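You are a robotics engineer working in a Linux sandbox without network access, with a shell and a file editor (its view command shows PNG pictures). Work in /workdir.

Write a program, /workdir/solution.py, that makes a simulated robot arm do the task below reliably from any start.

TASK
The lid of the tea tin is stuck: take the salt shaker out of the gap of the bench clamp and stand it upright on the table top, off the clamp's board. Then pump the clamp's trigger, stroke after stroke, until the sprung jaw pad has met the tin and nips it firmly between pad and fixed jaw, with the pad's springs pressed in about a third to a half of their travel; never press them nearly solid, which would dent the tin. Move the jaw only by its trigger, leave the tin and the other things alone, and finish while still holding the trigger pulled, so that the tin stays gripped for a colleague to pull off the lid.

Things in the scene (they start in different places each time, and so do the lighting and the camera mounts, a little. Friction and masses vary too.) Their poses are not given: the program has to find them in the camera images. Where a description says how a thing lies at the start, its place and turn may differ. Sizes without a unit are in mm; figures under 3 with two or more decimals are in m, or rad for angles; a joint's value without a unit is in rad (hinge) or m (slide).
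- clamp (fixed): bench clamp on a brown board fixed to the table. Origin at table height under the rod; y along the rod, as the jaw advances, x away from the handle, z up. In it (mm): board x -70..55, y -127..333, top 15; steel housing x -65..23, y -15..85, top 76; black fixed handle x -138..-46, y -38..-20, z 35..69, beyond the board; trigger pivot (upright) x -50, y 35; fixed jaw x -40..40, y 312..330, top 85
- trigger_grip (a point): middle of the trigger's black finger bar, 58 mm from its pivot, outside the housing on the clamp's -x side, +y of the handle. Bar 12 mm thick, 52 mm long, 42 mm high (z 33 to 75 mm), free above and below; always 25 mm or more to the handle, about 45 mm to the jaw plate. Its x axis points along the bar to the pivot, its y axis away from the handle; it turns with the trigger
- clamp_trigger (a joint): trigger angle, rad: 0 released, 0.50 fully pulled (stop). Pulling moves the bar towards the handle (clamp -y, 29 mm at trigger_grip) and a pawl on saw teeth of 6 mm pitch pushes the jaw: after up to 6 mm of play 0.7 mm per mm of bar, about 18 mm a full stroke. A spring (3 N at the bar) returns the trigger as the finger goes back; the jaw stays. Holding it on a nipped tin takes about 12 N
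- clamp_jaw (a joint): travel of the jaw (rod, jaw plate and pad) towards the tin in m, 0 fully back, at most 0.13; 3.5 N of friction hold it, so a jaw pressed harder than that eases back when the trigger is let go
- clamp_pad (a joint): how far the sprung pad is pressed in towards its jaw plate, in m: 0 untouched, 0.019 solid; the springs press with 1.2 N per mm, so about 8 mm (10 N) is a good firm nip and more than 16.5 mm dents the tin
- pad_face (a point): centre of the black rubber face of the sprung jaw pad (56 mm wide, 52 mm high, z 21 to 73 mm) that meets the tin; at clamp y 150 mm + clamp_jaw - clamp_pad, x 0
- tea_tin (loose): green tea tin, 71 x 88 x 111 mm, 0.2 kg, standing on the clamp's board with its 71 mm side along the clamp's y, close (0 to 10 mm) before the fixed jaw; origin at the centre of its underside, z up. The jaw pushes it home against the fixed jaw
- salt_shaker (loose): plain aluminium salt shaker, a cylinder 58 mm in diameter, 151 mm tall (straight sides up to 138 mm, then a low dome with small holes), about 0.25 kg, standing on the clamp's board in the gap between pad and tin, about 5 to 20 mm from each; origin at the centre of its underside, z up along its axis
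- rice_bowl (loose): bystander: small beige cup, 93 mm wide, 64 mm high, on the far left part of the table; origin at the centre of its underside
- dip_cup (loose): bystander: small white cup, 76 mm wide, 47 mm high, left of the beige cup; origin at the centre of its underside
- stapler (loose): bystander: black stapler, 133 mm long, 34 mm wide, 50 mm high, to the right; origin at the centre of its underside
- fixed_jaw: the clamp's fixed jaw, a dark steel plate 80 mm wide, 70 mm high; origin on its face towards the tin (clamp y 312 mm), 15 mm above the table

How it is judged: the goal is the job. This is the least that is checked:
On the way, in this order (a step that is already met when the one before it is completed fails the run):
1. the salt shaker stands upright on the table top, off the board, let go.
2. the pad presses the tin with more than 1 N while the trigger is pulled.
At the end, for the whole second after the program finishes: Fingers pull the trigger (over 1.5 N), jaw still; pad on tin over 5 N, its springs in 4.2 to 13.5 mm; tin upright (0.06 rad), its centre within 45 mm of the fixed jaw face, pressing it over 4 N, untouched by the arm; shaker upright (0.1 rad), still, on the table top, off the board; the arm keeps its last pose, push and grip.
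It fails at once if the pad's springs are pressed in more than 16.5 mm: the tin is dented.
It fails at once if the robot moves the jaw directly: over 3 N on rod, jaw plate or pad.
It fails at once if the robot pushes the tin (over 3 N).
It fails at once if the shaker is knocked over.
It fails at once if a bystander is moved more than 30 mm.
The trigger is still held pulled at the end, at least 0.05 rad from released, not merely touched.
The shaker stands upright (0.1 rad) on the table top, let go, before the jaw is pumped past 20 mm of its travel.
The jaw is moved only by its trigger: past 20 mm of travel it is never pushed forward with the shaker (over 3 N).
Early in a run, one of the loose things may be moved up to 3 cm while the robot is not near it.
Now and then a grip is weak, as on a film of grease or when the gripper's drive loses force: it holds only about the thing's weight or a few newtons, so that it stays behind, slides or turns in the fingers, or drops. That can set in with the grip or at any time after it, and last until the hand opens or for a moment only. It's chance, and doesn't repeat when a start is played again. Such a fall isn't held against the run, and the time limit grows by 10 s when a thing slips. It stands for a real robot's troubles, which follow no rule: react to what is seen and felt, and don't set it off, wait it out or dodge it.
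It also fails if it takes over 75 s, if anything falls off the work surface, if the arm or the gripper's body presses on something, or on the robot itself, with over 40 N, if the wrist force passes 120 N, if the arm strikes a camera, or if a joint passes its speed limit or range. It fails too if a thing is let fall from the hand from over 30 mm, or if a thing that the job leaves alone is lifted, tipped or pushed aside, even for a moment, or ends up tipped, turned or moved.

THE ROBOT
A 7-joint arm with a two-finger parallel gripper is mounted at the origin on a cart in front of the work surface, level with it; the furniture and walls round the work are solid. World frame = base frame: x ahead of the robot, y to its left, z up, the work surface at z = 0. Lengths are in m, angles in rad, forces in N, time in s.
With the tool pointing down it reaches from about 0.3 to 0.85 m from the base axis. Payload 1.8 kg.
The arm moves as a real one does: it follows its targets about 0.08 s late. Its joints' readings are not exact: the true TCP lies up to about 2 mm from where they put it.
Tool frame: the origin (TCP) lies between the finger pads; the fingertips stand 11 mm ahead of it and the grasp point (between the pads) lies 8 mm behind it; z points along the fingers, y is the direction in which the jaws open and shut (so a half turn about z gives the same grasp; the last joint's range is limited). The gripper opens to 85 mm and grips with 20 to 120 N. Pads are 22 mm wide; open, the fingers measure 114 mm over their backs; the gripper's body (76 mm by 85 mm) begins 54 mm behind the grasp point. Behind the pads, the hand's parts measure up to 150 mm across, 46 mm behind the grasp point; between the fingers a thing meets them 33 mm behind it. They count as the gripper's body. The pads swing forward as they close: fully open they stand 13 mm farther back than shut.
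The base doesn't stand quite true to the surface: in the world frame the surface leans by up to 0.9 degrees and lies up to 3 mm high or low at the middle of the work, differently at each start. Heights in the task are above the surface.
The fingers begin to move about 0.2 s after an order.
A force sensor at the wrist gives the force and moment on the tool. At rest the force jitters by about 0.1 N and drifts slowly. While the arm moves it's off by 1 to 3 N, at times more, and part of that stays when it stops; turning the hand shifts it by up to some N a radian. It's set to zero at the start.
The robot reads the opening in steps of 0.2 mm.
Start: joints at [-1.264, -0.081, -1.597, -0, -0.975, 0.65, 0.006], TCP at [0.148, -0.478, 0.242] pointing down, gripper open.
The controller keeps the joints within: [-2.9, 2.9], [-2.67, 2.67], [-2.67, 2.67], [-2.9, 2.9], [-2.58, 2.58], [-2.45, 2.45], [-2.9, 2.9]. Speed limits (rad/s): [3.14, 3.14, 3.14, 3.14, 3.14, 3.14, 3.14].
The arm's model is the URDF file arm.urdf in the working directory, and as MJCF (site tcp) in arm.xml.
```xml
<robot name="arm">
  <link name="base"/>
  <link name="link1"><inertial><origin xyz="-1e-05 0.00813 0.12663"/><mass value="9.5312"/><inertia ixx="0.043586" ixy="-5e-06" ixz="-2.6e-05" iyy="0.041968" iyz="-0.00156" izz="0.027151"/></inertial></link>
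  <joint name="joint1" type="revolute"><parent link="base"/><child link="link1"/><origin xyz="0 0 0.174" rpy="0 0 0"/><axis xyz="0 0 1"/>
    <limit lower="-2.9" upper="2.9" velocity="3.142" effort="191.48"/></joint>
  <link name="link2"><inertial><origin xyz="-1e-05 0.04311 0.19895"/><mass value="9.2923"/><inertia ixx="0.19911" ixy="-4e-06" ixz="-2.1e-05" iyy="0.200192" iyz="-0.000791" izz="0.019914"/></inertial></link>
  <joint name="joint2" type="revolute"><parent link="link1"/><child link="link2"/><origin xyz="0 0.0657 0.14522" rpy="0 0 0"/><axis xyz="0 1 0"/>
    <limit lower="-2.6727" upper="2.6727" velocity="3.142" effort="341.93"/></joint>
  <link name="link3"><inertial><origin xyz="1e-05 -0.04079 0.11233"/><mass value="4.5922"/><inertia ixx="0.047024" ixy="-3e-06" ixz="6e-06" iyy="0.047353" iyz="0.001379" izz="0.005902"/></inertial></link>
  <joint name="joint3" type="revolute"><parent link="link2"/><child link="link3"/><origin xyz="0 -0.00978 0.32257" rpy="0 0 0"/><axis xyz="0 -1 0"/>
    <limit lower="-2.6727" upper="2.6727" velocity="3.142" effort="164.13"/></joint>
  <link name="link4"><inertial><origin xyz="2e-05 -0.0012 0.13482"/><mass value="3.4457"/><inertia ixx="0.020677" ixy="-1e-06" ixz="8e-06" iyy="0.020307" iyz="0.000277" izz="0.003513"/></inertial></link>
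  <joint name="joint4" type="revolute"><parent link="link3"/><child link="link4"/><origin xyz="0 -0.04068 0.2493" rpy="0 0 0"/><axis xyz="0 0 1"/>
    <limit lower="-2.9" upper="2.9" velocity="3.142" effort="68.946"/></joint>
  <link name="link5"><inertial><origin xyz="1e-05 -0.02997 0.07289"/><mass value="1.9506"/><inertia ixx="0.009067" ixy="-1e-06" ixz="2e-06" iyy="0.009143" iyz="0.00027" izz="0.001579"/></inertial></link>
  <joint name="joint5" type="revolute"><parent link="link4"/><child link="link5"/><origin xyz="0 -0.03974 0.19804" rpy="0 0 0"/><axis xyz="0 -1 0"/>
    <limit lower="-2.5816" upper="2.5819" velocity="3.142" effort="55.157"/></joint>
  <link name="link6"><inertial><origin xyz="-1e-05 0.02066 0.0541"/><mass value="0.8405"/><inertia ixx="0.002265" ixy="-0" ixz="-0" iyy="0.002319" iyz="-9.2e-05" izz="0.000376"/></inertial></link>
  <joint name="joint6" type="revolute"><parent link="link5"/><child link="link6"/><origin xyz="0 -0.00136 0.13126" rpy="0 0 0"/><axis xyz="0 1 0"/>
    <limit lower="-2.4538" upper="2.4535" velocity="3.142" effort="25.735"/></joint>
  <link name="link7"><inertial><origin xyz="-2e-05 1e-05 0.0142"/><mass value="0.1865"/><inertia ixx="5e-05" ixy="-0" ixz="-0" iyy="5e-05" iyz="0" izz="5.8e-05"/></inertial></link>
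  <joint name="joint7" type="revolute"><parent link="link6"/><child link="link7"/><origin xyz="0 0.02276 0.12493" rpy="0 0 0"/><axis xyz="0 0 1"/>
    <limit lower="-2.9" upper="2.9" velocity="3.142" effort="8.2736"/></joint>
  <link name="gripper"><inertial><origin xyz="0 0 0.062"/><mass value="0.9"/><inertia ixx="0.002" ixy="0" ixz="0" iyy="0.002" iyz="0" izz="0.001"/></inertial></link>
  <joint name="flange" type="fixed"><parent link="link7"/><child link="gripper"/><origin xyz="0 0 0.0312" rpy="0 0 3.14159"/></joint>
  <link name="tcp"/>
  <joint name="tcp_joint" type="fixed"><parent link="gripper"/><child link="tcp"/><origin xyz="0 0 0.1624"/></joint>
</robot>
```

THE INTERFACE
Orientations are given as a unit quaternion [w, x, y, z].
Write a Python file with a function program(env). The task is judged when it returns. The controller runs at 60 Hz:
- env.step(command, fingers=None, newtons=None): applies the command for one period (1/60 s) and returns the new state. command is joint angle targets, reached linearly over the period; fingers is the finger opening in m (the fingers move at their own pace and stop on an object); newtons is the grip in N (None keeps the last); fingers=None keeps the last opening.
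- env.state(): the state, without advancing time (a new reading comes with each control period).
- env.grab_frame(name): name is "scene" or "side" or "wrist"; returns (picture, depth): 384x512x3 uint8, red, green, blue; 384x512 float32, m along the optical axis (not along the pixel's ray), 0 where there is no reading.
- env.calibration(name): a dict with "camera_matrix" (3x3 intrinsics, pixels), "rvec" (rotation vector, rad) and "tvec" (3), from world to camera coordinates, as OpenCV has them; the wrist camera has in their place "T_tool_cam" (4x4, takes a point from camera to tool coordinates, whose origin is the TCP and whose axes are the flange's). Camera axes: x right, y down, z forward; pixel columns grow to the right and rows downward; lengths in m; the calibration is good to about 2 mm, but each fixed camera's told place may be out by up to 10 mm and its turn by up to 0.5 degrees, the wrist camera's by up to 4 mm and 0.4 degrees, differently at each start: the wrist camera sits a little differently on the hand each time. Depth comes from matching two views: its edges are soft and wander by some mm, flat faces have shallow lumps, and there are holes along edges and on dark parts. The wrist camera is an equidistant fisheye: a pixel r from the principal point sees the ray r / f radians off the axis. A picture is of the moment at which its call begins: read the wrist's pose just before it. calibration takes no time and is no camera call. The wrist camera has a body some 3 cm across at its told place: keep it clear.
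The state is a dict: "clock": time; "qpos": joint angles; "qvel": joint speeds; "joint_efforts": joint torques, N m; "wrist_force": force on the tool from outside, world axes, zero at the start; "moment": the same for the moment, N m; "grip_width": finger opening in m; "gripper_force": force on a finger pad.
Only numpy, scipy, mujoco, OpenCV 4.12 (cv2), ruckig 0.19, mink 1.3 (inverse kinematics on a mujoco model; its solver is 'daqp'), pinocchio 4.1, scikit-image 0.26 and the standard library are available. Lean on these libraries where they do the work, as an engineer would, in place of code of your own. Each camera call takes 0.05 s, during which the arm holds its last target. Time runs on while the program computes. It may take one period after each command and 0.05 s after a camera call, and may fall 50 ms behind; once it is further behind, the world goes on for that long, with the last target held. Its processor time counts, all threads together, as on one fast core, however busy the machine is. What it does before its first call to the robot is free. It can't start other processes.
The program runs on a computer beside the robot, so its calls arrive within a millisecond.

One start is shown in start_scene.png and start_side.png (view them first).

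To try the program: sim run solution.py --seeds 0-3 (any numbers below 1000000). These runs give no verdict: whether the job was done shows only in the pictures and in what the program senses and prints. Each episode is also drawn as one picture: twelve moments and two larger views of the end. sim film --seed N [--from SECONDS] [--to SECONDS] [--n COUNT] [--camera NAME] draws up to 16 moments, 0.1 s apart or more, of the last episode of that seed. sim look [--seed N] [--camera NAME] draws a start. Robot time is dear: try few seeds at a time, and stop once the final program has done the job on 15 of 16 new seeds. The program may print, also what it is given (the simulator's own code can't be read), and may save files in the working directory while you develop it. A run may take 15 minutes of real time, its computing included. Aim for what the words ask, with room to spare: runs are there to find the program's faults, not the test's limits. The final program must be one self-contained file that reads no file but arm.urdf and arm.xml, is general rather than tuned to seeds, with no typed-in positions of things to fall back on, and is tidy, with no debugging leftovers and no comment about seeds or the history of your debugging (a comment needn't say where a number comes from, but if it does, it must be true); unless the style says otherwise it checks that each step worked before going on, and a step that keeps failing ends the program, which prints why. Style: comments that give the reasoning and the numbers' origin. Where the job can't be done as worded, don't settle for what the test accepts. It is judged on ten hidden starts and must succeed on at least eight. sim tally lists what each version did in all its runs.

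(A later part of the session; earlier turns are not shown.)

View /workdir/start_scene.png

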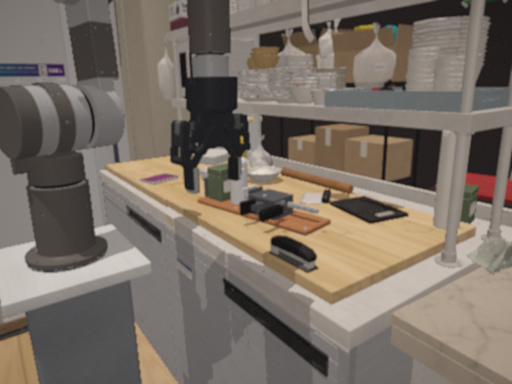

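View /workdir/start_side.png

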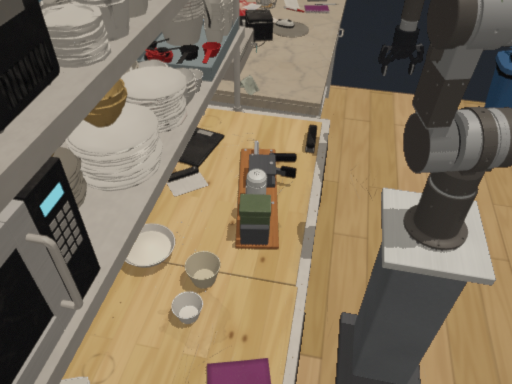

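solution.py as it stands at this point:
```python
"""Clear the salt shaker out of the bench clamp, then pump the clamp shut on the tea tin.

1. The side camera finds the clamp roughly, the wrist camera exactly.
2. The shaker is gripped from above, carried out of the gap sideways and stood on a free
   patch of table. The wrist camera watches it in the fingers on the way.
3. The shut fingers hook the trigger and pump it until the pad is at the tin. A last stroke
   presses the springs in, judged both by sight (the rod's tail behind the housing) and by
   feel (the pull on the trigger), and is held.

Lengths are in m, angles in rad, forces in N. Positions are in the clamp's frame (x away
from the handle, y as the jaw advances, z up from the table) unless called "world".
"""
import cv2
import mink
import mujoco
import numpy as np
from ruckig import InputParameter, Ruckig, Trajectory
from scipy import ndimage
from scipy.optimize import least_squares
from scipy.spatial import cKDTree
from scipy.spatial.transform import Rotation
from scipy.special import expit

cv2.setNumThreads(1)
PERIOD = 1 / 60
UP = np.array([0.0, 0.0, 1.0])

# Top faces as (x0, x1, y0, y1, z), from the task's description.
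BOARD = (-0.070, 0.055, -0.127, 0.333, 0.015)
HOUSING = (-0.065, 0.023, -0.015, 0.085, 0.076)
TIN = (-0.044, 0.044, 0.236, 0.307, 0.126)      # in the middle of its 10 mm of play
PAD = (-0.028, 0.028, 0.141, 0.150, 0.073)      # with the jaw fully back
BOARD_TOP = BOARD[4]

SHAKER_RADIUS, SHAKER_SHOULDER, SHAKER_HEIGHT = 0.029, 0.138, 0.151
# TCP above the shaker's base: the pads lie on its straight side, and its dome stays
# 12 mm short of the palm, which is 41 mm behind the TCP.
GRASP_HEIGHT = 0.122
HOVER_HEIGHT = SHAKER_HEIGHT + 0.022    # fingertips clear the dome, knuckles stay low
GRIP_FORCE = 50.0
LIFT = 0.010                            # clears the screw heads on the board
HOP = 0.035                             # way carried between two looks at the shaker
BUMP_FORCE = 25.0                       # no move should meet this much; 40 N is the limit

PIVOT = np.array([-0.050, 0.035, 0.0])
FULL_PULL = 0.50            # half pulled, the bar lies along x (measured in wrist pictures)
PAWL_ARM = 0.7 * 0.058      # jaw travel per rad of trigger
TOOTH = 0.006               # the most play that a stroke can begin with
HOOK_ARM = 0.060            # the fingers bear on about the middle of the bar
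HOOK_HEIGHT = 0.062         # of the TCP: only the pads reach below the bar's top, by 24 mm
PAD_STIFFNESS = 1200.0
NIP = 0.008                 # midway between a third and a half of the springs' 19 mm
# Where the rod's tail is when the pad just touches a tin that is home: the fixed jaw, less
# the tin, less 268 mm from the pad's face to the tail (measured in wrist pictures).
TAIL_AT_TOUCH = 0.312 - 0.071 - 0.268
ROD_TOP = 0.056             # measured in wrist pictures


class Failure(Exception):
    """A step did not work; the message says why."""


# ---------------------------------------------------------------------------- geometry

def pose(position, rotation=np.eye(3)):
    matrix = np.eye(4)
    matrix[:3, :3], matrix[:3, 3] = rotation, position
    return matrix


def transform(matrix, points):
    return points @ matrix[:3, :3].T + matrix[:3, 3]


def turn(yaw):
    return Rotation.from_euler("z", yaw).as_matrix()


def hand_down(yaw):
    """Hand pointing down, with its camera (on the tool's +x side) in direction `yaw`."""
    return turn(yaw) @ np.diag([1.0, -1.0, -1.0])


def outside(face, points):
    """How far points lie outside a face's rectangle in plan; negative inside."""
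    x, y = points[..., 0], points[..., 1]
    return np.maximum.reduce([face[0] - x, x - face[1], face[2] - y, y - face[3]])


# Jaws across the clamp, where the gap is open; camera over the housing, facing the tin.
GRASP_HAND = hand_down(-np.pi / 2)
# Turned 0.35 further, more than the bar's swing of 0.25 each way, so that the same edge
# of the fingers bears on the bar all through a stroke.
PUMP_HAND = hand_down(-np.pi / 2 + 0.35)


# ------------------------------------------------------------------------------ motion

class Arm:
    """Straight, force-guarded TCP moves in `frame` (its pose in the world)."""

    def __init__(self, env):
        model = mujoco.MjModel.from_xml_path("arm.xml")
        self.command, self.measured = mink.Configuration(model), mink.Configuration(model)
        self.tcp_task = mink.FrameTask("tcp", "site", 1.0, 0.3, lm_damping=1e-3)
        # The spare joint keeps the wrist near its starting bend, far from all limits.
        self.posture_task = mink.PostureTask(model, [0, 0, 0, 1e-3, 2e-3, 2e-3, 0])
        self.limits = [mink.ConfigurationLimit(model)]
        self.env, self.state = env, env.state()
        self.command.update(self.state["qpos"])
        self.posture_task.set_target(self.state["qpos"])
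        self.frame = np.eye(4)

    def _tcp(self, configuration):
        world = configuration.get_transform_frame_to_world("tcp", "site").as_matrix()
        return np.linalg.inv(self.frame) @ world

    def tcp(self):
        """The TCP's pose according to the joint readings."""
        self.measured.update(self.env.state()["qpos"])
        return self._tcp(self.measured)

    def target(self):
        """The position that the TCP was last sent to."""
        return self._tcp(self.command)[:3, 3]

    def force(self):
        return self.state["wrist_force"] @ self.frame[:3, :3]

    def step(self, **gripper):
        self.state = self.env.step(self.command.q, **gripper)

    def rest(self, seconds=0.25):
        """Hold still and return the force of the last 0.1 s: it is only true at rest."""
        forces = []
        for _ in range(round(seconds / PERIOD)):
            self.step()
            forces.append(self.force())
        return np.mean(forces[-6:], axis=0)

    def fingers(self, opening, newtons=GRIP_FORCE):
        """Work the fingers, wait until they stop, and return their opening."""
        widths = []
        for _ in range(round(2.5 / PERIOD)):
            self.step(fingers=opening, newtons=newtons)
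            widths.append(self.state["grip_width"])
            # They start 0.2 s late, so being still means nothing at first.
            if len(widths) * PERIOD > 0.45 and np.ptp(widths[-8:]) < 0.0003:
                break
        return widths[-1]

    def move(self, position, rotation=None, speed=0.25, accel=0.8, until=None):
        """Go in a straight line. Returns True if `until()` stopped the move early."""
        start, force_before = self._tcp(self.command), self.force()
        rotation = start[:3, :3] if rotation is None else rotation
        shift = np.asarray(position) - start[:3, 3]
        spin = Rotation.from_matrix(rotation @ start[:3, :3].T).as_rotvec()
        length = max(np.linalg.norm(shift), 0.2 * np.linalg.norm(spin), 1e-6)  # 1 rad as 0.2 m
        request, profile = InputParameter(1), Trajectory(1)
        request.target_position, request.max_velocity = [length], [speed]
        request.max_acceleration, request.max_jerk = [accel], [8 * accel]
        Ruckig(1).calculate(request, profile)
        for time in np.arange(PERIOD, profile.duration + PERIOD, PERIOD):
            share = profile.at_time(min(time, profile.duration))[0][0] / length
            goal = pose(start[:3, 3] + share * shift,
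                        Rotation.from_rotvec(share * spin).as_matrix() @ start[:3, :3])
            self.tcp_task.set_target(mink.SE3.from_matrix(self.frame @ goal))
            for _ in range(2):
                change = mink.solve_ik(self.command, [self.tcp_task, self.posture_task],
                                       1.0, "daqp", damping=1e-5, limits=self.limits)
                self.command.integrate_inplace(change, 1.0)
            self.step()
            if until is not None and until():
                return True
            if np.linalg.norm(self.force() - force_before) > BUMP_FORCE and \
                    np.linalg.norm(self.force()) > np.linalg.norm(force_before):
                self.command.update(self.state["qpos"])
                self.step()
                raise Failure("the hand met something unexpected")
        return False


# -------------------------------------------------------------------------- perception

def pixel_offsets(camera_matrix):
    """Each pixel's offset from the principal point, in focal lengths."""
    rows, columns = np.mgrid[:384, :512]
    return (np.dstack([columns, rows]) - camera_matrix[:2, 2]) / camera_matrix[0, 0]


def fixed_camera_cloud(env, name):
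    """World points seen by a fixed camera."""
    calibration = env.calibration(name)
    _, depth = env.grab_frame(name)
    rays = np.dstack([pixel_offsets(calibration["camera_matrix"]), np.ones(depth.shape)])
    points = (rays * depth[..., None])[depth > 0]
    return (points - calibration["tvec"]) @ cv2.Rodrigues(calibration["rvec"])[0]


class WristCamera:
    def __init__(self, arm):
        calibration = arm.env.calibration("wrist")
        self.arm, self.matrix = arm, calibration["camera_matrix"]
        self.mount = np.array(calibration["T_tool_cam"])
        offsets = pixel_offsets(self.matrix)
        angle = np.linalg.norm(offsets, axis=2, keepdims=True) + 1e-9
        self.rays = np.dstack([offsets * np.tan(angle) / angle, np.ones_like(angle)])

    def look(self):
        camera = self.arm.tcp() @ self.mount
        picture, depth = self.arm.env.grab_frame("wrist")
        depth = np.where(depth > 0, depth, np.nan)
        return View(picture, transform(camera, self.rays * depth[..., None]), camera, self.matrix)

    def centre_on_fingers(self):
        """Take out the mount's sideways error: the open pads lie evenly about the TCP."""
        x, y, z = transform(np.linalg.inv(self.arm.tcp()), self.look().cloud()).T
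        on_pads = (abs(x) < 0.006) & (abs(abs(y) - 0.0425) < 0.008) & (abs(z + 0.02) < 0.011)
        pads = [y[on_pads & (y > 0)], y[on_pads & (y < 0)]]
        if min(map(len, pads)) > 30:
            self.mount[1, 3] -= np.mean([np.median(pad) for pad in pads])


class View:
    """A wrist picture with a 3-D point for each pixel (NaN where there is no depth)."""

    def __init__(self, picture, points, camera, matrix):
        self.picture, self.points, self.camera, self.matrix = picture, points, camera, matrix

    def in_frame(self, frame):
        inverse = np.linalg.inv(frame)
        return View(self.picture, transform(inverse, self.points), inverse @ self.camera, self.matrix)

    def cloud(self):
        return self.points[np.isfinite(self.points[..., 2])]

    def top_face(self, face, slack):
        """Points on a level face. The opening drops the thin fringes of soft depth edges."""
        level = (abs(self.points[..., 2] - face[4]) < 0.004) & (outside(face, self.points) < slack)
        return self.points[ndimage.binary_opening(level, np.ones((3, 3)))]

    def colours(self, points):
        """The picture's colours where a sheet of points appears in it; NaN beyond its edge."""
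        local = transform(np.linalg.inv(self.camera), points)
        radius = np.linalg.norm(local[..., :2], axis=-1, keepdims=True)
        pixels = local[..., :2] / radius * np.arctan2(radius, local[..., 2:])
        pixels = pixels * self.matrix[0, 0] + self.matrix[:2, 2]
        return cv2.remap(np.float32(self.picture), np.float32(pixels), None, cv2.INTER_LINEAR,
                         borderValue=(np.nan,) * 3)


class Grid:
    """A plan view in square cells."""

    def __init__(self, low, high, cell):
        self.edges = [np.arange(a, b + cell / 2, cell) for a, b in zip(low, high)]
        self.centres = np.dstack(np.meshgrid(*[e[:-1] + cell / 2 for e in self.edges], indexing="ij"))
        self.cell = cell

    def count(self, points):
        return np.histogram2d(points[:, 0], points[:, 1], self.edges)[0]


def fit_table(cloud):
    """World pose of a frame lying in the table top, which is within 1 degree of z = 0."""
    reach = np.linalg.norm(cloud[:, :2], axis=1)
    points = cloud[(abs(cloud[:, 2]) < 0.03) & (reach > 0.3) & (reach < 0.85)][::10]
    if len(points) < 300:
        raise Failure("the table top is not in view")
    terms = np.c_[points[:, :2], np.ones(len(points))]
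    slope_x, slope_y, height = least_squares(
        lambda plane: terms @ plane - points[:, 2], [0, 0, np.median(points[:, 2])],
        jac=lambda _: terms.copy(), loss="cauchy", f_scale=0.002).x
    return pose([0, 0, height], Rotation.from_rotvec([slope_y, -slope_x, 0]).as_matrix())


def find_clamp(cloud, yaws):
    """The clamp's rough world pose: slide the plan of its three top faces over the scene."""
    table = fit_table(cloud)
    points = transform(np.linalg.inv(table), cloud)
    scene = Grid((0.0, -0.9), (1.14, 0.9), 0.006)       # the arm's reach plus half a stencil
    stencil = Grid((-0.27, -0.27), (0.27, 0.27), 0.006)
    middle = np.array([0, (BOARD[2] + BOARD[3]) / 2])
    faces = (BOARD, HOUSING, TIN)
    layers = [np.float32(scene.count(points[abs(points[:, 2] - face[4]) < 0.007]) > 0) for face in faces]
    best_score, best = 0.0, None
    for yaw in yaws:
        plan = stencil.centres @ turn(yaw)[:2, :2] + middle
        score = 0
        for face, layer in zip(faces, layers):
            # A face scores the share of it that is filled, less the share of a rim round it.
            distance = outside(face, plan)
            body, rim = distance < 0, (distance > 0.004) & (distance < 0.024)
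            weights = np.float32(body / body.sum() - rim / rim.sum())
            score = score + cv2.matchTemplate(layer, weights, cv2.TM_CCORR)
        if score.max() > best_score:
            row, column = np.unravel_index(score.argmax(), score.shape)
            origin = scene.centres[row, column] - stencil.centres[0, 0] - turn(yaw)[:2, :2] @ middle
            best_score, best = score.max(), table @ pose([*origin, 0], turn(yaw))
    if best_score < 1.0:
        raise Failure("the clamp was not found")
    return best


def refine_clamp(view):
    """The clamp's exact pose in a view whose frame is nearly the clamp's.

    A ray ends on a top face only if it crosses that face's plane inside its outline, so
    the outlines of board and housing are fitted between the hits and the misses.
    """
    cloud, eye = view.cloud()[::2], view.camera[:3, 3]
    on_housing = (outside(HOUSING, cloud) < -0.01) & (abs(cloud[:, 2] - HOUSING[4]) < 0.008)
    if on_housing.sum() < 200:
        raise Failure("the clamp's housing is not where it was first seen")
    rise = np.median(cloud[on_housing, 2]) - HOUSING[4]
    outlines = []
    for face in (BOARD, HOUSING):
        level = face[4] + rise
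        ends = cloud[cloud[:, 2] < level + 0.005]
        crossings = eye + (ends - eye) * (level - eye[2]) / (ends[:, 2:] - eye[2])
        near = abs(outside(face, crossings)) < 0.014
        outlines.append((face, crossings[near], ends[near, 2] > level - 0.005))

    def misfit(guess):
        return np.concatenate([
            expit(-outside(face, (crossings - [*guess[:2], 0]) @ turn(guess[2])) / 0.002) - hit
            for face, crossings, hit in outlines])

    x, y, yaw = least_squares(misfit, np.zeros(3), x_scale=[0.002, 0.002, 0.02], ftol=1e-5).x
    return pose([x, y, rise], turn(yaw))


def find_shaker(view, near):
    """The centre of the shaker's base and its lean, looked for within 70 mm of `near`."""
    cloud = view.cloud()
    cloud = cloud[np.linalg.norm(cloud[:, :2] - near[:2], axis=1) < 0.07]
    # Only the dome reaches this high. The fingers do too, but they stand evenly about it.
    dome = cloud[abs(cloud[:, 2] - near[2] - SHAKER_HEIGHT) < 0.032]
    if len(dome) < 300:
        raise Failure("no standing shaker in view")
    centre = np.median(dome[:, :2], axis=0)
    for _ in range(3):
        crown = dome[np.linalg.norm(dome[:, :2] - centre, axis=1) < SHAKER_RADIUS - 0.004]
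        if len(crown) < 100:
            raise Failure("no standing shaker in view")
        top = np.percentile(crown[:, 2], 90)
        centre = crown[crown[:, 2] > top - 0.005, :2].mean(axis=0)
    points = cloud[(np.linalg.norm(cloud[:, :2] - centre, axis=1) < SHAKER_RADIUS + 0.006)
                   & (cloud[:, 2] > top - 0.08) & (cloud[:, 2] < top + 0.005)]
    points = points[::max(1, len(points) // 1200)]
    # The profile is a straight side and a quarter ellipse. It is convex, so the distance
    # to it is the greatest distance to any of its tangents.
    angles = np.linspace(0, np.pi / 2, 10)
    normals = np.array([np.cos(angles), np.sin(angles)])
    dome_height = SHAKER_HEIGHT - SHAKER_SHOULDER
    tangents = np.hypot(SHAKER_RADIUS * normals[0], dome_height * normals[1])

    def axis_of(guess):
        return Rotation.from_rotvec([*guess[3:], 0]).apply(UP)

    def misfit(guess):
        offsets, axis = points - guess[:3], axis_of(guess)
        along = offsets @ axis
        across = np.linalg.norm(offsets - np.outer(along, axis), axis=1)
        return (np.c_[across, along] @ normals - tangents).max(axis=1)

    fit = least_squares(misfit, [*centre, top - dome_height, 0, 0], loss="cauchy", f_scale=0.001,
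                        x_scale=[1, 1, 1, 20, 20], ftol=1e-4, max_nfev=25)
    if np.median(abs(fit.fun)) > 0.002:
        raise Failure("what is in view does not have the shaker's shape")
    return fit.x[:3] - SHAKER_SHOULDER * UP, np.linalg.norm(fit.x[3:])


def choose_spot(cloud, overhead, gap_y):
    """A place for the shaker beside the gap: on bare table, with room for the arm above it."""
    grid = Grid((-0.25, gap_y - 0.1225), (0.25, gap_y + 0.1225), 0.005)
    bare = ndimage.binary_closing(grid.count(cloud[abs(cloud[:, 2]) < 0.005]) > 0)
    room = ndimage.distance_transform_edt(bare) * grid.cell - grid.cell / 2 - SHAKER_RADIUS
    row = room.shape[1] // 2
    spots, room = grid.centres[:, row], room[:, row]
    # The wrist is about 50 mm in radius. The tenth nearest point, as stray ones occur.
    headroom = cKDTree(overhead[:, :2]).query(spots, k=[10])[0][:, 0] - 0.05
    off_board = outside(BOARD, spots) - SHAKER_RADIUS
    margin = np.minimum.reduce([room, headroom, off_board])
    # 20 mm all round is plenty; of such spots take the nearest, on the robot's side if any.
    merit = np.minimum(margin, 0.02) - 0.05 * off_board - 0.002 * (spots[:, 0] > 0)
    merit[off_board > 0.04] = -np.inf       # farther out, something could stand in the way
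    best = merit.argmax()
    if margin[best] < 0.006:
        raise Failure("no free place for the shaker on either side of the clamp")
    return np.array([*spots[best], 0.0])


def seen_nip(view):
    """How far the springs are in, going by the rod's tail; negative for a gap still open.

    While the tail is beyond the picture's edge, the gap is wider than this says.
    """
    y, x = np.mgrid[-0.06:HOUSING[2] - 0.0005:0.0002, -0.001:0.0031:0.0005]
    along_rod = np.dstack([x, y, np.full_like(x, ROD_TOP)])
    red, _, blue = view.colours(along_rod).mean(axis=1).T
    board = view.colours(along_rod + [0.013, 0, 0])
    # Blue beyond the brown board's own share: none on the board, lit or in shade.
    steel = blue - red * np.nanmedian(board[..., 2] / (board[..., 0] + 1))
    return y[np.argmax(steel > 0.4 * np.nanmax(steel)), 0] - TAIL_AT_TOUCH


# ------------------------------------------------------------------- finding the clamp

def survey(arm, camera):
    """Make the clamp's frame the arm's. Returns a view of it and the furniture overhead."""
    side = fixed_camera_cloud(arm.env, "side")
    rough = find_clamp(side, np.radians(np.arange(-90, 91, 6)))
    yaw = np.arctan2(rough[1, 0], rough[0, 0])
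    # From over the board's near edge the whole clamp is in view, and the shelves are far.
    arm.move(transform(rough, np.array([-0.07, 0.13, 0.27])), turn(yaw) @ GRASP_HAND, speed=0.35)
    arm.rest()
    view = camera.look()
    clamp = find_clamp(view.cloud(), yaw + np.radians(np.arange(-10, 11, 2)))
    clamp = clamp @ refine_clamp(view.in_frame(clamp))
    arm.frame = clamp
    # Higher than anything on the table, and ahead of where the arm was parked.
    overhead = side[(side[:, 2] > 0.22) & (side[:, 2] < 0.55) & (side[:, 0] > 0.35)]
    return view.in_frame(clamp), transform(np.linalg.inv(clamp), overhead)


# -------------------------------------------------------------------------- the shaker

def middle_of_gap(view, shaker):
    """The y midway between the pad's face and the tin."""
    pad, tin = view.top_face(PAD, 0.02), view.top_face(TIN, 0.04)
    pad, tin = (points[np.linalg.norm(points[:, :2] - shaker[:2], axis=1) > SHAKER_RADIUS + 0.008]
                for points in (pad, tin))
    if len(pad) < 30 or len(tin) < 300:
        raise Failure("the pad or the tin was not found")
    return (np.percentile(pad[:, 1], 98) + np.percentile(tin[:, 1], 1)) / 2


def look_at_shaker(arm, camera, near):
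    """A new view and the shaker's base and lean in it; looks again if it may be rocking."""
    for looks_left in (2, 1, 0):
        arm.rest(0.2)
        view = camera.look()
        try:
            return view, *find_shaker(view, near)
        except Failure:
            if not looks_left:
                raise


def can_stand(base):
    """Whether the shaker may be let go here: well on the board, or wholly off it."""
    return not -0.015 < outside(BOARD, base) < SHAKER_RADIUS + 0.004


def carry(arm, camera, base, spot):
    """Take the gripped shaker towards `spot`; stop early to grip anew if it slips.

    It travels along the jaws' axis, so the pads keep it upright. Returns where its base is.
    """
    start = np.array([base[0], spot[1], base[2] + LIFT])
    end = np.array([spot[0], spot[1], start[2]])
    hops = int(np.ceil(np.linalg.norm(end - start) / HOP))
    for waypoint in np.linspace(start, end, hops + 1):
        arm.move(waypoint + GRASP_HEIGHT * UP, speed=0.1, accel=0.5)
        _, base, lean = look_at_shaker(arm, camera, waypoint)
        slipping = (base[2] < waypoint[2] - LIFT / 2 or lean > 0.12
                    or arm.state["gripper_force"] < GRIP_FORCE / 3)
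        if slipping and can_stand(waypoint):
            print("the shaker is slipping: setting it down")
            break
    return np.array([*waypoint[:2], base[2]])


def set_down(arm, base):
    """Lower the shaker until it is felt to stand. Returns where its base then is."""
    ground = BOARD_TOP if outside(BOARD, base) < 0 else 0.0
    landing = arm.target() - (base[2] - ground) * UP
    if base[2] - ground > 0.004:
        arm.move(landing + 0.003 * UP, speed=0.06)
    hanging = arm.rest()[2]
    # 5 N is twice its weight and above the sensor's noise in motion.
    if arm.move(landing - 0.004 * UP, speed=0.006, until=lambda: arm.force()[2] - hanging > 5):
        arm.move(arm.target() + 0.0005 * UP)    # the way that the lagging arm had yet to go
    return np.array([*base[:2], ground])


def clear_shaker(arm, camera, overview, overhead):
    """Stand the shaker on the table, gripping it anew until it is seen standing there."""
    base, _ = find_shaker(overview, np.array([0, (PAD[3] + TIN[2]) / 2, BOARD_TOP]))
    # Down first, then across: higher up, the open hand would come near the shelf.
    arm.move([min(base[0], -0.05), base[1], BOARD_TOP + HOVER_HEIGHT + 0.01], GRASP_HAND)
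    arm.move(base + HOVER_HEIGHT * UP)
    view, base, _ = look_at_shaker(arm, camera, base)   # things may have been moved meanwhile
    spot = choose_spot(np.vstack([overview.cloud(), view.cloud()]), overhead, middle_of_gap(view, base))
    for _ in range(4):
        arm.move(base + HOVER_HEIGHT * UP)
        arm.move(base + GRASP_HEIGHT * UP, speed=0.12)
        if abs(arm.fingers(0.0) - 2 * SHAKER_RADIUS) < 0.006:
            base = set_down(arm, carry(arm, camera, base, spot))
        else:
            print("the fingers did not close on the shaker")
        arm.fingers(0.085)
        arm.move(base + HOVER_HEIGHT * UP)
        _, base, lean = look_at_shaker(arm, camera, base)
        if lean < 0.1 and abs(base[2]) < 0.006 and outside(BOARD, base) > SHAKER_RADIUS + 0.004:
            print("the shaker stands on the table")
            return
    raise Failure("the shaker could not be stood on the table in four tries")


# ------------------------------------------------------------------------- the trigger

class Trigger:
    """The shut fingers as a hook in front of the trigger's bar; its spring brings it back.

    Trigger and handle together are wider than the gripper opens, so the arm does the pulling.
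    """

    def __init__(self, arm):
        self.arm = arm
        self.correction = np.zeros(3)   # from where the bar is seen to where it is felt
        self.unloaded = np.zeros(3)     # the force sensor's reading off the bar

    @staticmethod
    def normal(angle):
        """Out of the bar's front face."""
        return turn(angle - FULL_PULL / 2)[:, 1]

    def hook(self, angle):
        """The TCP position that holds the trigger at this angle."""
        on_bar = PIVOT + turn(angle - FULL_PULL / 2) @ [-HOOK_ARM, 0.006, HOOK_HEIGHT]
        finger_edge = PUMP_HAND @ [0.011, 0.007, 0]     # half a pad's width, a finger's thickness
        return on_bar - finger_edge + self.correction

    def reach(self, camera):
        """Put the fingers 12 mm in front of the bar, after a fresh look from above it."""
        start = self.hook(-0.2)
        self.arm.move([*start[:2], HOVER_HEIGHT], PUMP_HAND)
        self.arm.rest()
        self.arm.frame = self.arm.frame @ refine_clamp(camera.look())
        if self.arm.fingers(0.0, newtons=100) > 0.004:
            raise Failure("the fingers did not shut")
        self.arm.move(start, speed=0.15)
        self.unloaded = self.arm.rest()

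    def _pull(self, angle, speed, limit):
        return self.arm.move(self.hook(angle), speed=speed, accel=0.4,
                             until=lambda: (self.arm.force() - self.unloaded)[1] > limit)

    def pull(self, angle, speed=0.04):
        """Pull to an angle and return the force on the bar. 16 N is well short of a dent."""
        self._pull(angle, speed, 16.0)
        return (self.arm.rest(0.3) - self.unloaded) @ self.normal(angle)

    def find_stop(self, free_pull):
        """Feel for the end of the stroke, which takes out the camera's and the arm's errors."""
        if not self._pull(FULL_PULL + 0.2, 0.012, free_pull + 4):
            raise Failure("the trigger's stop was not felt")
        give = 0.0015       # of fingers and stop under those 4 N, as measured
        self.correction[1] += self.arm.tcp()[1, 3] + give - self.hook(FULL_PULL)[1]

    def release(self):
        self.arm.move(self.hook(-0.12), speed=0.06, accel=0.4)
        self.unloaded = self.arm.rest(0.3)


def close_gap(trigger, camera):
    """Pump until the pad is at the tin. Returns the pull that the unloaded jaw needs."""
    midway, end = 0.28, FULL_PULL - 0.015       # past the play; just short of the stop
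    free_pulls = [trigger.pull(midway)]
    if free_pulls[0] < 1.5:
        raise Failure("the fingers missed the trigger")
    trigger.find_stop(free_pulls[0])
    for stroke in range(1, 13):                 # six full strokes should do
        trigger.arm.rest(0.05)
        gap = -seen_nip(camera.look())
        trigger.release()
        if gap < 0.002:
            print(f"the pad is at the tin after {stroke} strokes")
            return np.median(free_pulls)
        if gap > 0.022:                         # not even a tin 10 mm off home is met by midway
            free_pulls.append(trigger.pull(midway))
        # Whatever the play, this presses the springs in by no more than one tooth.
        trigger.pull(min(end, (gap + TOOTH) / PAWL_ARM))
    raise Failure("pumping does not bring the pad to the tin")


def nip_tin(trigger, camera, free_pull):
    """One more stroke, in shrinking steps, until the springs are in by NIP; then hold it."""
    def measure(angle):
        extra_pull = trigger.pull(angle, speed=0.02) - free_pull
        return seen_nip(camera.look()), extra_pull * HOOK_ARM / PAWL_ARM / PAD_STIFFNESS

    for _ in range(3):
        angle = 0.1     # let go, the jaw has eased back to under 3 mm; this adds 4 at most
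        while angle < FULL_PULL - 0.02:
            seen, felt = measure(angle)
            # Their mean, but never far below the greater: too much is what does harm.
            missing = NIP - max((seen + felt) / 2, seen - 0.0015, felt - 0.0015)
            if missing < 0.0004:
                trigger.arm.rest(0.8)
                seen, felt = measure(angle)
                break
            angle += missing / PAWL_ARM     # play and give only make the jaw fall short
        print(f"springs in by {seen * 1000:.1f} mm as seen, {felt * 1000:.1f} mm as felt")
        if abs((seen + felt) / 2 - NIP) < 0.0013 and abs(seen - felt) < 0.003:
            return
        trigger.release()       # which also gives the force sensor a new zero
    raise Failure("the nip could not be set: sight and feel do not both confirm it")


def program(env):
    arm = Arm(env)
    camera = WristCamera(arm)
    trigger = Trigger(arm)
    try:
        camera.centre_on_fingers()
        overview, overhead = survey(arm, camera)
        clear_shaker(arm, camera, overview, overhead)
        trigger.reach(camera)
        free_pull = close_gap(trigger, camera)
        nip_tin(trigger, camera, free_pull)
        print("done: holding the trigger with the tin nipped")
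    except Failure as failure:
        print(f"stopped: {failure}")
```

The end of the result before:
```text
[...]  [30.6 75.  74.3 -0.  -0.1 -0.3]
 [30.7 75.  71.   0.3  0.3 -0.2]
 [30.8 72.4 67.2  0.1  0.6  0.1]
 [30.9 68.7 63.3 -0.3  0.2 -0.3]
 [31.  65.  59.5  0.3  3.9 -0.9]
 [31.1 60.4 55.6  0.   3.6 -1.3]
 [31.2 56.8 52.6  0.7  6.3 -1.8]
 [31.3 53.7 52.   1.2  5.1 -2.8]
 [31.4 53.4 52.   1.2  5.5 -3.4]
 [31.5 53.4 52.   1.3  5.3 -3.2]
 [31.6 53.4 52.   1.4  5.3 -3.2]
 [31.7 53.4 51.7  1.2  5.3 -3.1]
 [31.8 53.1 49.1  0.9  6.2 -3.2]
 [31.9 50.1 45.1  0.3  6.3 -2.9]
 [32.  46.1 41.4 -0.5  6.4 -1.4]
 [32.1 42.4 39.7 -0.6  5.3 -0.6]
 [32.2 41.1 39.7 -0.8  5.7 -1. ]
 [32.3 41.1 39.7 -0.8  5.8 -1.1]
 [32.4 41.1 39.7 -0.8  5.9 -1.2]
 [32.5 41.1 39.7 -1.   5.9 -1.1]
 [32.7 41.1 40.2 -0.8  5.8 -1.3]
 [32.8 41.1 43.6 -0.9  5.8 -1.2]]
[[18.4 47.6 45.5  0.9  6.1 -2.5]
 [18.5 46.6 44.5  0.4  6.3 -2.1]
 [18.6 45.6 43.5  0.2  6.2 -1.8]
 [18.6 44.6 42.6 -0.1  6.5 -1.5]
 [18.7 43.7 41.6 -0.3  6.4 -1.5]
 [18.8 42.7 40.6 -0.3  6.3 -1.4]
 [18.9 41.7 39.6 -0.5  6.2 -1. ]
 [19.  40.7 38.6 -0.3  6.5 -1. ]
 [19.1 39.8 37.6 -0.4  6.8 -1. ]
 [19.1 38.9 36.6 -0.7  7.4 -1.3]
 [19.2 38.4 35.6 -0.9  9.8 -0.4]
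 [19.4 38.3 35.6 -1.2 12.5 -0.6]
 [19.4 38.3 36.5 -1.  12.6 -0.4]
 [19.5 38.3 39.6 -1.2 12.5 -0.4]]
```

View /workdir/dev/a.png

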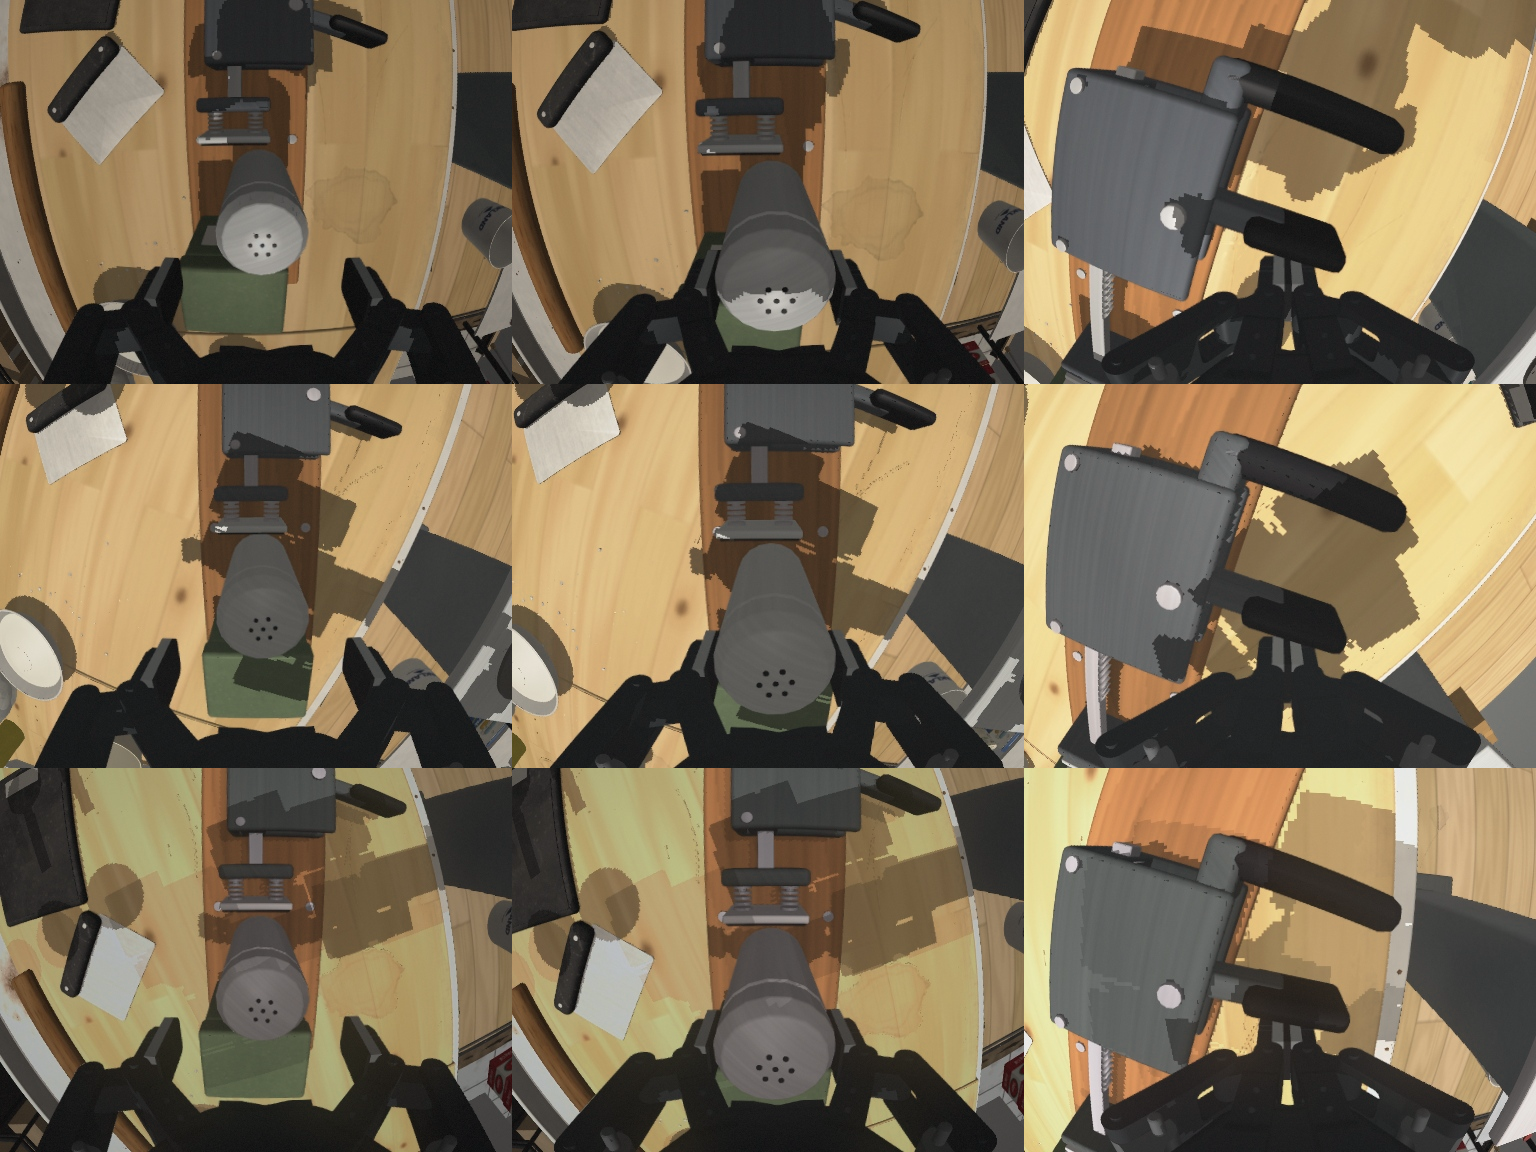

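```bash
cd /workdir; python - <<'E'
s=open('solution.py').read()
def rep(a,b):
    global s
    assert s.count(a)==1,a
    s=s.replace(a,b)
rep('''    def pull(self, angle, speed=0.04):
        """Pull to an angle and return the force on the bar. 16 N is well short of a dent."""
        self._pull(angle, speed, 16.0)
''','''    def pull(self, angle, speed=0.04, limit=11.0):
        """Pull to an angle, or to `limit` (a dent takes 19 N). Returns the force on the bar."""
        self._pull(angle, speed, limit)
''')
rep('''        give = 0.0015       # of fingers and stop under those 4 N, as measured
        self.correction[1] += self.arm.tcp()[1, 3] + give - self.hook(FULL_PULL)[1]
''','''        self.correction[1] += self.arm.tcp()[1, 3] - self.hook(FULL_PULL)[1]
        self.arm.rest(0.1)
''')
a=s.index('def close_gap');b=s.index('def program')
s=s[:a]+'''def close_gap(trigger, camera):
    """Pump until the pad is at the tin. Returns the pull that the unloaded jaw needs."""
    midway = 0.28       # past the play, and about where the last stroke will be held
    free_pulls = [trigger.pull(midway)]
    if free_pulls[0] < 1.5:
        raise Failure("the fingers missed the trigger")
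    trigger.find_stop(free_pulls[0])
    for _ in range(10):     # five or six full strokes should do
        gap = -seen_nip(camera.look())
        if gap < 0:
            break
        trigger.release()
        if gap > 0.022:     # not even a tin 10 mm off home is met by midway
            free_pulls.append(trigger.pull(midway))
            if free_pulls[-1] > np.median(free_pulls) + 3:
                print("the tin is felt sooner than it was seen")
                break
        # 2 mm beyond touching with the most play, and no more than the nip with none.
        trigger.pull(min(FULL_PULL, (gap + TOOTH + 0.002) / PAWL_ARM))
    else:
        raise Failure("pumping does not bring the pad to the tin")
    print("the pad is at the tin")
    return np.median(free_pulls)


def nip_tin(trigger, camera, free_pull):
    """One more stroke, in shrinking steps, until the springs are in by NIP; then hold it."""
    def measure(angle):
        extra_pull = trigger.pull(angle, speed=0.02, limit=15.0) - free_pull
        return seen_nip(camera.look()), extra_pull * HOOK_ARM / PAWL_ARM / PAD_STIFFNESS

    for _ in range(3):
        trigger.release()
        angle = 0.1     # let go, the jaw has eased back to under 3 mm; this adds 4 at most
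        while angle < FULL_PULL - 0.02:
            seen, felt = measure(angle)
            # Their mean, but never far below the greater: too much is what does harm.
            missing = NIP - max((seen + felt) / 2, seen - 0.0015, felt - 0.0015)
            if missing < 0.0004:
                trigger.arm.rest(0.8)       # let arm and jaw settle before judging
                seen, felt = measure(angle)
                break
            angle += missing / PAWL_ARM     # play and give only make the jaw fall short
        print(f"springs in by {seen * 1000:.1f} mm as seen, {felt * 1000:.1f} mm as felt")
        if abs((seen + felt) / 2 - NIP) < 0.001 and abs(seen - felt) < 0.003:
            return
    raise Failure("the nip could not be set: sight and feel do not both confirm it")


'''+s[b:]
rep('''    def release(self):
''','''    def release(self):
        """Back off the bar altogether, and take a new zero for the force there."""
''')
open('solution.py','w').write(s)
E
cat solution.py dev/hook.py > dev/t.py; sim run dev/t.py --seeds 7,9,19,23
```

```text
seed 7: ran (41.74 s, 0.19 s of it while the program computed)
  peaks (forces smoothed over 0.04 s; joint_speed as a share of its limit): {'wrist_N': 13.48, 'joint_speed': 0.31}
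  printed:
      0 find_clamp ([550.8, -204.5, -3.6], 6.0)
      2.475 find_clamp ([547.2, -210.7, -0.4], 3.99)
      2.475 refine_clamp ([-5.1, -0.4, -0.2], -1.82)
      2.475 find_shaker ([-4.5, 193.4, 14.8], 0.038)
      4.1917 find_shaker ([-5.1, 192.9, 14.7], 0.016)
      4.1917 middle_of_gap 0.1934
      4.1917 choose_spot [0.108 0.193 0.   ]
      6.3083 find_shaker ([-5.7, 193.8, 23.7], 0.008)
      7.175 find_shaker ([22.7, 193.7, 24.4], 0.009)
      8.0417 find_shaker ([50.5, 193.7, 24.0], 0.011)
      8.9083 find_shaker ([79.0, 193.8, 24.3], 0.008)
      9.775 find_shaker ([107.1, 193.7, 24.2], 0.007)
      13.1083 find_shaker ([109.0, 193.8, -0.2], 0.012)
    the shaker stands on the table
      14.7917 refine_clamp ([-0.7, -0.6, -0.2], 0.26)
       pull 0.280 4.88 [3.8 4.9 0.1] corr 0.0  20.0417 seen_nip -33.0
       pull 0.280 5.01 [4.8 5.  2.1] corr -1.6   pull 0.500 5.26 [3.9 6.3 3.8] corr -1.6  23.3417 seen_nip -33.0
       pull 0.280 5.09 [3.9 5.2 5. ] corr -1.6   pull 0.500 5.46 [2.9 6.3 4.6] corr -1.6  26.5917 seen_nip -33.0
       pull 0.280 5.05 [4.3 5.1 3.4] corr -1.6   pull 0.500 5.38 [3.3 6.4 4.1] corr -1.6  29.8417 seen_nip -18.4
       pull 0.500 5.61 [4.9 7.1 2.3] corr -1.6  32.5417 seen_nip -0.6
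       pull 0.212 9.27 [6.3 9.1 4.4] corr -1.6  34.825 seen_nip 5.0
    the pad is at the tin
       pull 0.100 6.36 [ 3.8  5.8 -1.3] corr -1.6  36.925 seen_nip 1.8
       pull 0.255 10.05 [ 6.7 10.2 -1.5] corr -1.6  37.9083 seen_nip 6.4
       pull 0.297 10.83 [ 6.5 11.1 -0.8] corr -1.6  38.5583 seen_nip 7.6
       pull 0.312 11.52 [ 6.7 12.  -0.5] corr -1.6  39.125 seen_nip 8.0
       pull 0.312 11.60 [ 6.7 12.  -0.6] corr -1.6  40.3083 seen_nip 8.0
    springs in by 8.0 mm as seen, 8.1 mm as felt
    done: holding the trigger with the tin nipped
    end 40.3083 537357
seed 9: ran (41.56 s, 0.24 s of it while the program computed)
  peaks (forces smoothed over 0.04 s; joint_speed as a share of its limit): {'wrist_N': 15.49, 'joint_speed': 0.3}
  printed:
      0 find_clamp ([567.4, -142.7, -21.5], 12.0)
      2.6167 find_clamp ([557.9, -155.5, 0.2], 10.0)
      2.6167 refine_clamp ([-4.2, 0.3, 0.3], -0.69)
      2.6667 find_shaker ([-29.0, 193.6, 15.4], 0.004)
      4.2 find_shaker ([-28.9, 194.0, 16.3], 0.01)
      4.2 middle_of_gap 0.1951
      4.2 choose_spot [0.108 0.195 0.   ]
      6.3333 find_shaker ([-29.4, 194.1, 25.4], 0.011)
      7.25 find_shaker ([5.2, 195.1, 23.9], 0.02)
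      8.1667 find_shaker ([39.3, 195.1, 23.7], 0.016)
      9.0833 find_shaker ([73.1, 195.0, 23.8], 0.015)
      10.0 find_shaker ([107.1, 195.3, 23.7], 0.017)
      13.0667 find_shaker ([108.2, 194.2, 1.3], 0.005)
    the shaker stands on the table
      14.7667 refine_clamp ([0.1, 0.3, 0.1], 0.25)
       pull 0.280 5.04 [ 4.8  5.2 -2. ] corr 0.0  19.9333 seen_nip -33.0
       pull 0.280 5.02 [4.5 5.1 0.2] corr -0.8   pull 0.500 5.23 [3.8 6.3 1.4] corr -0.8  23.2333 seen_nip -33.0
       pull 0.280 5.02 [4.5 5.3 2.2] corr -0.8   pull 0.500 5.23 [3.1 6.2 2.4] corr -0.8  26.4833 seen_nip -33.0
       pull 0.280 5.13 [3.3 5.2 3.5] corr -0.8   pull 0.500 5.23 [2.7 6.1 4. ] corr -0.8  29.7333 seen_nip -18.0
       pull 0.500 5.56 [3.9 6.7 1. ] corr -0.8  32.4333 seen_nip -0.2
       pull 0.202 8.11 [5.7 7.9 3.4] corr -0.8  34.7 seen_nip 4.6
    the pad is at the tin
       pull 0.100 6.19 [3.9 5.6 0.1] corr -0.8  36.7833 seen_nip 2.0
       pull 0.255 9.91 [ 8.   9.9 -7.4] corr -0.8  37.7667 seen_nip 6.8
       pull 0.294 10.86 [ 8.  11.2 -7.2] corr -0.8  38.4167 seen_nip 8.0
       pull 0.304 11.08 [ 8.2 11.5 -7.2] corr -0.8  38.95 seen_nip 8.4
       pull 0.304 11.06 [ 8.1 11.6 -7. ] corr -0.8  40.1333 seen_nip 8.4
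    springs in by 8.4 mm as seen, 7.4 mm as felt
    done: holding the trigger with the tin nipped
    end 40.1333 557982
seed 19: ran (40.64 s, 0.19 s of it while the program computed)
  peaks (forces smoothed over 0.04 s; joint_speed as a share of its limit): {'wrist_N': 14.4, 'joint_speed': 0.31}
  printed:
      0 find_clamp ([605.8, 25.9, -3.0], 24.0)
      2.975 find_clamp ([593.9, 13.9, 4.4], 24.0)
      2.975 refine_clamp ([-2.3, 4.2, -0.6], -1.14)
      2.975 find_shaker ([-21.5, 196.1, 14.0], 0.034)
      4.6083 find_shaker ([-20.7, 198.3, 13.9], 0.019)
      4.6083 middle_of_gap 0.1951
      4.6083 choose_spot [0.108 0.195 0.   ]
      6.8083 find_shaker ([-21.2, 195.4, 22.5], 0.013)
      7.7083 find_shaker ([11.4, 194.2, 23.4], 0.011)
      8.6083 find_shaker ([43.1, 194.8, 22.9], 0.008)
      9.5083 find_shaker ([75.5, 195.2, 23.1], 0.009)
      10.4083 find_shaker ([107.4, 195.3, 23.0], 0.012)
      13.9417 find_shaker ([108.5, 195.3, -1.1], 0.027)
    the shaker stands on the table
      15.625 refine_clamp ([-0.2, 0.8, -1.1], 0.29)
       pull 0.280 4.70 [ 4.8  4.9 -2.5] corr 0.0  20.9583 seen_nip -33.0
       pull 0.280 5.22 [ 4.8  5.3 -1.4] corr -1.9   pull 0.500 5.29 [3.1 6.3 0.8] corr -1.9  24.275 seen_nip -33.0
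       pull 0.280 5.01 [ 4.2  5.1 -1.4] corr -1.9   pull 0.500 4.93 [3.6 5.9 1.8] corr -1.9  27.525 seen_nip -33.0
       pull 0.280 5.23 [ 5.5  5.4 -0.3] corr -1.9   pull 0.500 5.48 [3.6 6.6 2.4] corr -1.9  30.775 seen_nip -17.6
       pull 0.500 5.52 [4.  6.7 2.4] corr -1.9  33.475 seen_nip 0.0
    the pad is at the tin
       pull 0.100 6.67 [ 3.1  6.3 -1.9] corr -1.9  35.8583 seen_nip 2.4
       pull 0.244 10.23 [ 6.9 10.1 -4.3] corr -1.9  36.8083 seen_nip 6.8
       pull 0.280 10.65 [ 8.1 10.8 -4.8] corr -1.9  37.4417 seen_nip 7.6
       pull 0.299 11.19 [ 8.5 11.6 -1.3] corr -1.9  38.025 seen_nip 8.2
       pull 0.299 11.14 [ 8.4 11.5 -1.3] corr -1.9  39.2083 seen_nip 8.2
    springs in by 8.2 mm as seen, 7.4 mm as felt
    done: holding the trigger with the tin nipped
    end 39.2083 551873
seed 23: ran (41.95 s, 0.18 s of it while the program computed)
  peaks (forces smoothed over 0.04 s; joint_speed as a share of its limit): {'wrist_N': 12.11, 'joint_speed': 0.4}
  printed:
      0 find_clamp ([542.6, -88.7, 0.8], -12.0)
      2.85 find_clamp ([539.1, -93.9, 9.5], -14.0)
      2.85 refine_clamp ([-1.4, 2.3, -0.5], -0.16)
      2.85 find_shaker ([-7.2, 193.2, 14.4], 0.024)
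      4.5333 find_shaker ([-7.3, 193.3, 13.8], 0.018)
      4.5333 middle_of_gap 0.1936
      4.5333 choose_spot [-0.122  0.194  0.   ]
      6.6333 find_shaker ([-7.5, 193.6, 22.5], 0.011)
      7.5167 find_shaker ([-35.7, 194.1, 25.0], 0.012)
      8.4 find_shaker ([-64.3, 194.5, 24.5], 0.011)
      9.2833 find_shaker ([-93.5, 194.6, 24.4], 0.006)
      10.1667 find_shaker ([-122.3, 194.6, 24.4], 0.01)
      13.4833 find_shaker ([-120.9, 195.2, -1.1], 0.019)
    the shaker stands on the table
      14.7 refine_clamp ([-0.2, -0.8, -0.5], 0.28)
       pull 0.280 5.04 [ 2.6  5.  -3.3] corr 0.0  19.9833 seen_nip -33.0
       pull 0.280 5.68 [1.8 5.7 0.2] corr -2.0   pull 0.500 6.39 [0.4 6.8 1.2] corr -2.0  23.2833 seen_nip -33.0
       pull 0.280 5.39 [1.7 5.6 0.3] corr -2.0   pull 0.500 6.07 [-0.1  6.3  1.8] corr -2.0  26.5333 seen_nip -33.0
       pull 0.280 5.35 [2.2 5.4 2.2] corr -2.0   pull 0.500 6.02 [1.  6.4 3.5] corr -2.0  29.7833 seen_nip -23.2
       pull 0.280 5.44 [1.8 5.6 0.4] corr -2.0   pull 0.500 6.04 [-0.   6.3  1.9] corr -2.0  33.0333 seen_nip -6.2
       pull 0.350 9.67 [ 1.   9.8 -0.4] corr -2.0  35.5167 seen_nip 4.2
    the pad is at the tin
       pull 0.100 6.38 [1.2 6.1 1.4] corr -2.0  37.75 seen_nip 1.8
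       pull 0.260 11.32 [-0.1 11.4  1.6] corr -2.0  38.75 seen_nip 6.6
       pull 0.286 12.19 [-0.6 12.2  1.8] corr -2.0  39.35 seen_nip 7.4
       pull 0.286 12.19 [-0.4 12.2  2. ] corr -2.0  40.5333 seen_nip 7.4
    springs in by 7.4 mm as seen, 8.4 mm as felt
    done: holding the trigger with the tin nipped
    end 40.5333 521810
seed 7 drawn, picture: /workdir/pics/film_14_7.png
seed 9 drawn, picture: /workdir/pics/film_14_9.png
seed 19 drawn, picture: /workdir/pics/film_14_19.png
seed 23 drawn, picture: /workdir/pics/film_14_23.png
4 run
```

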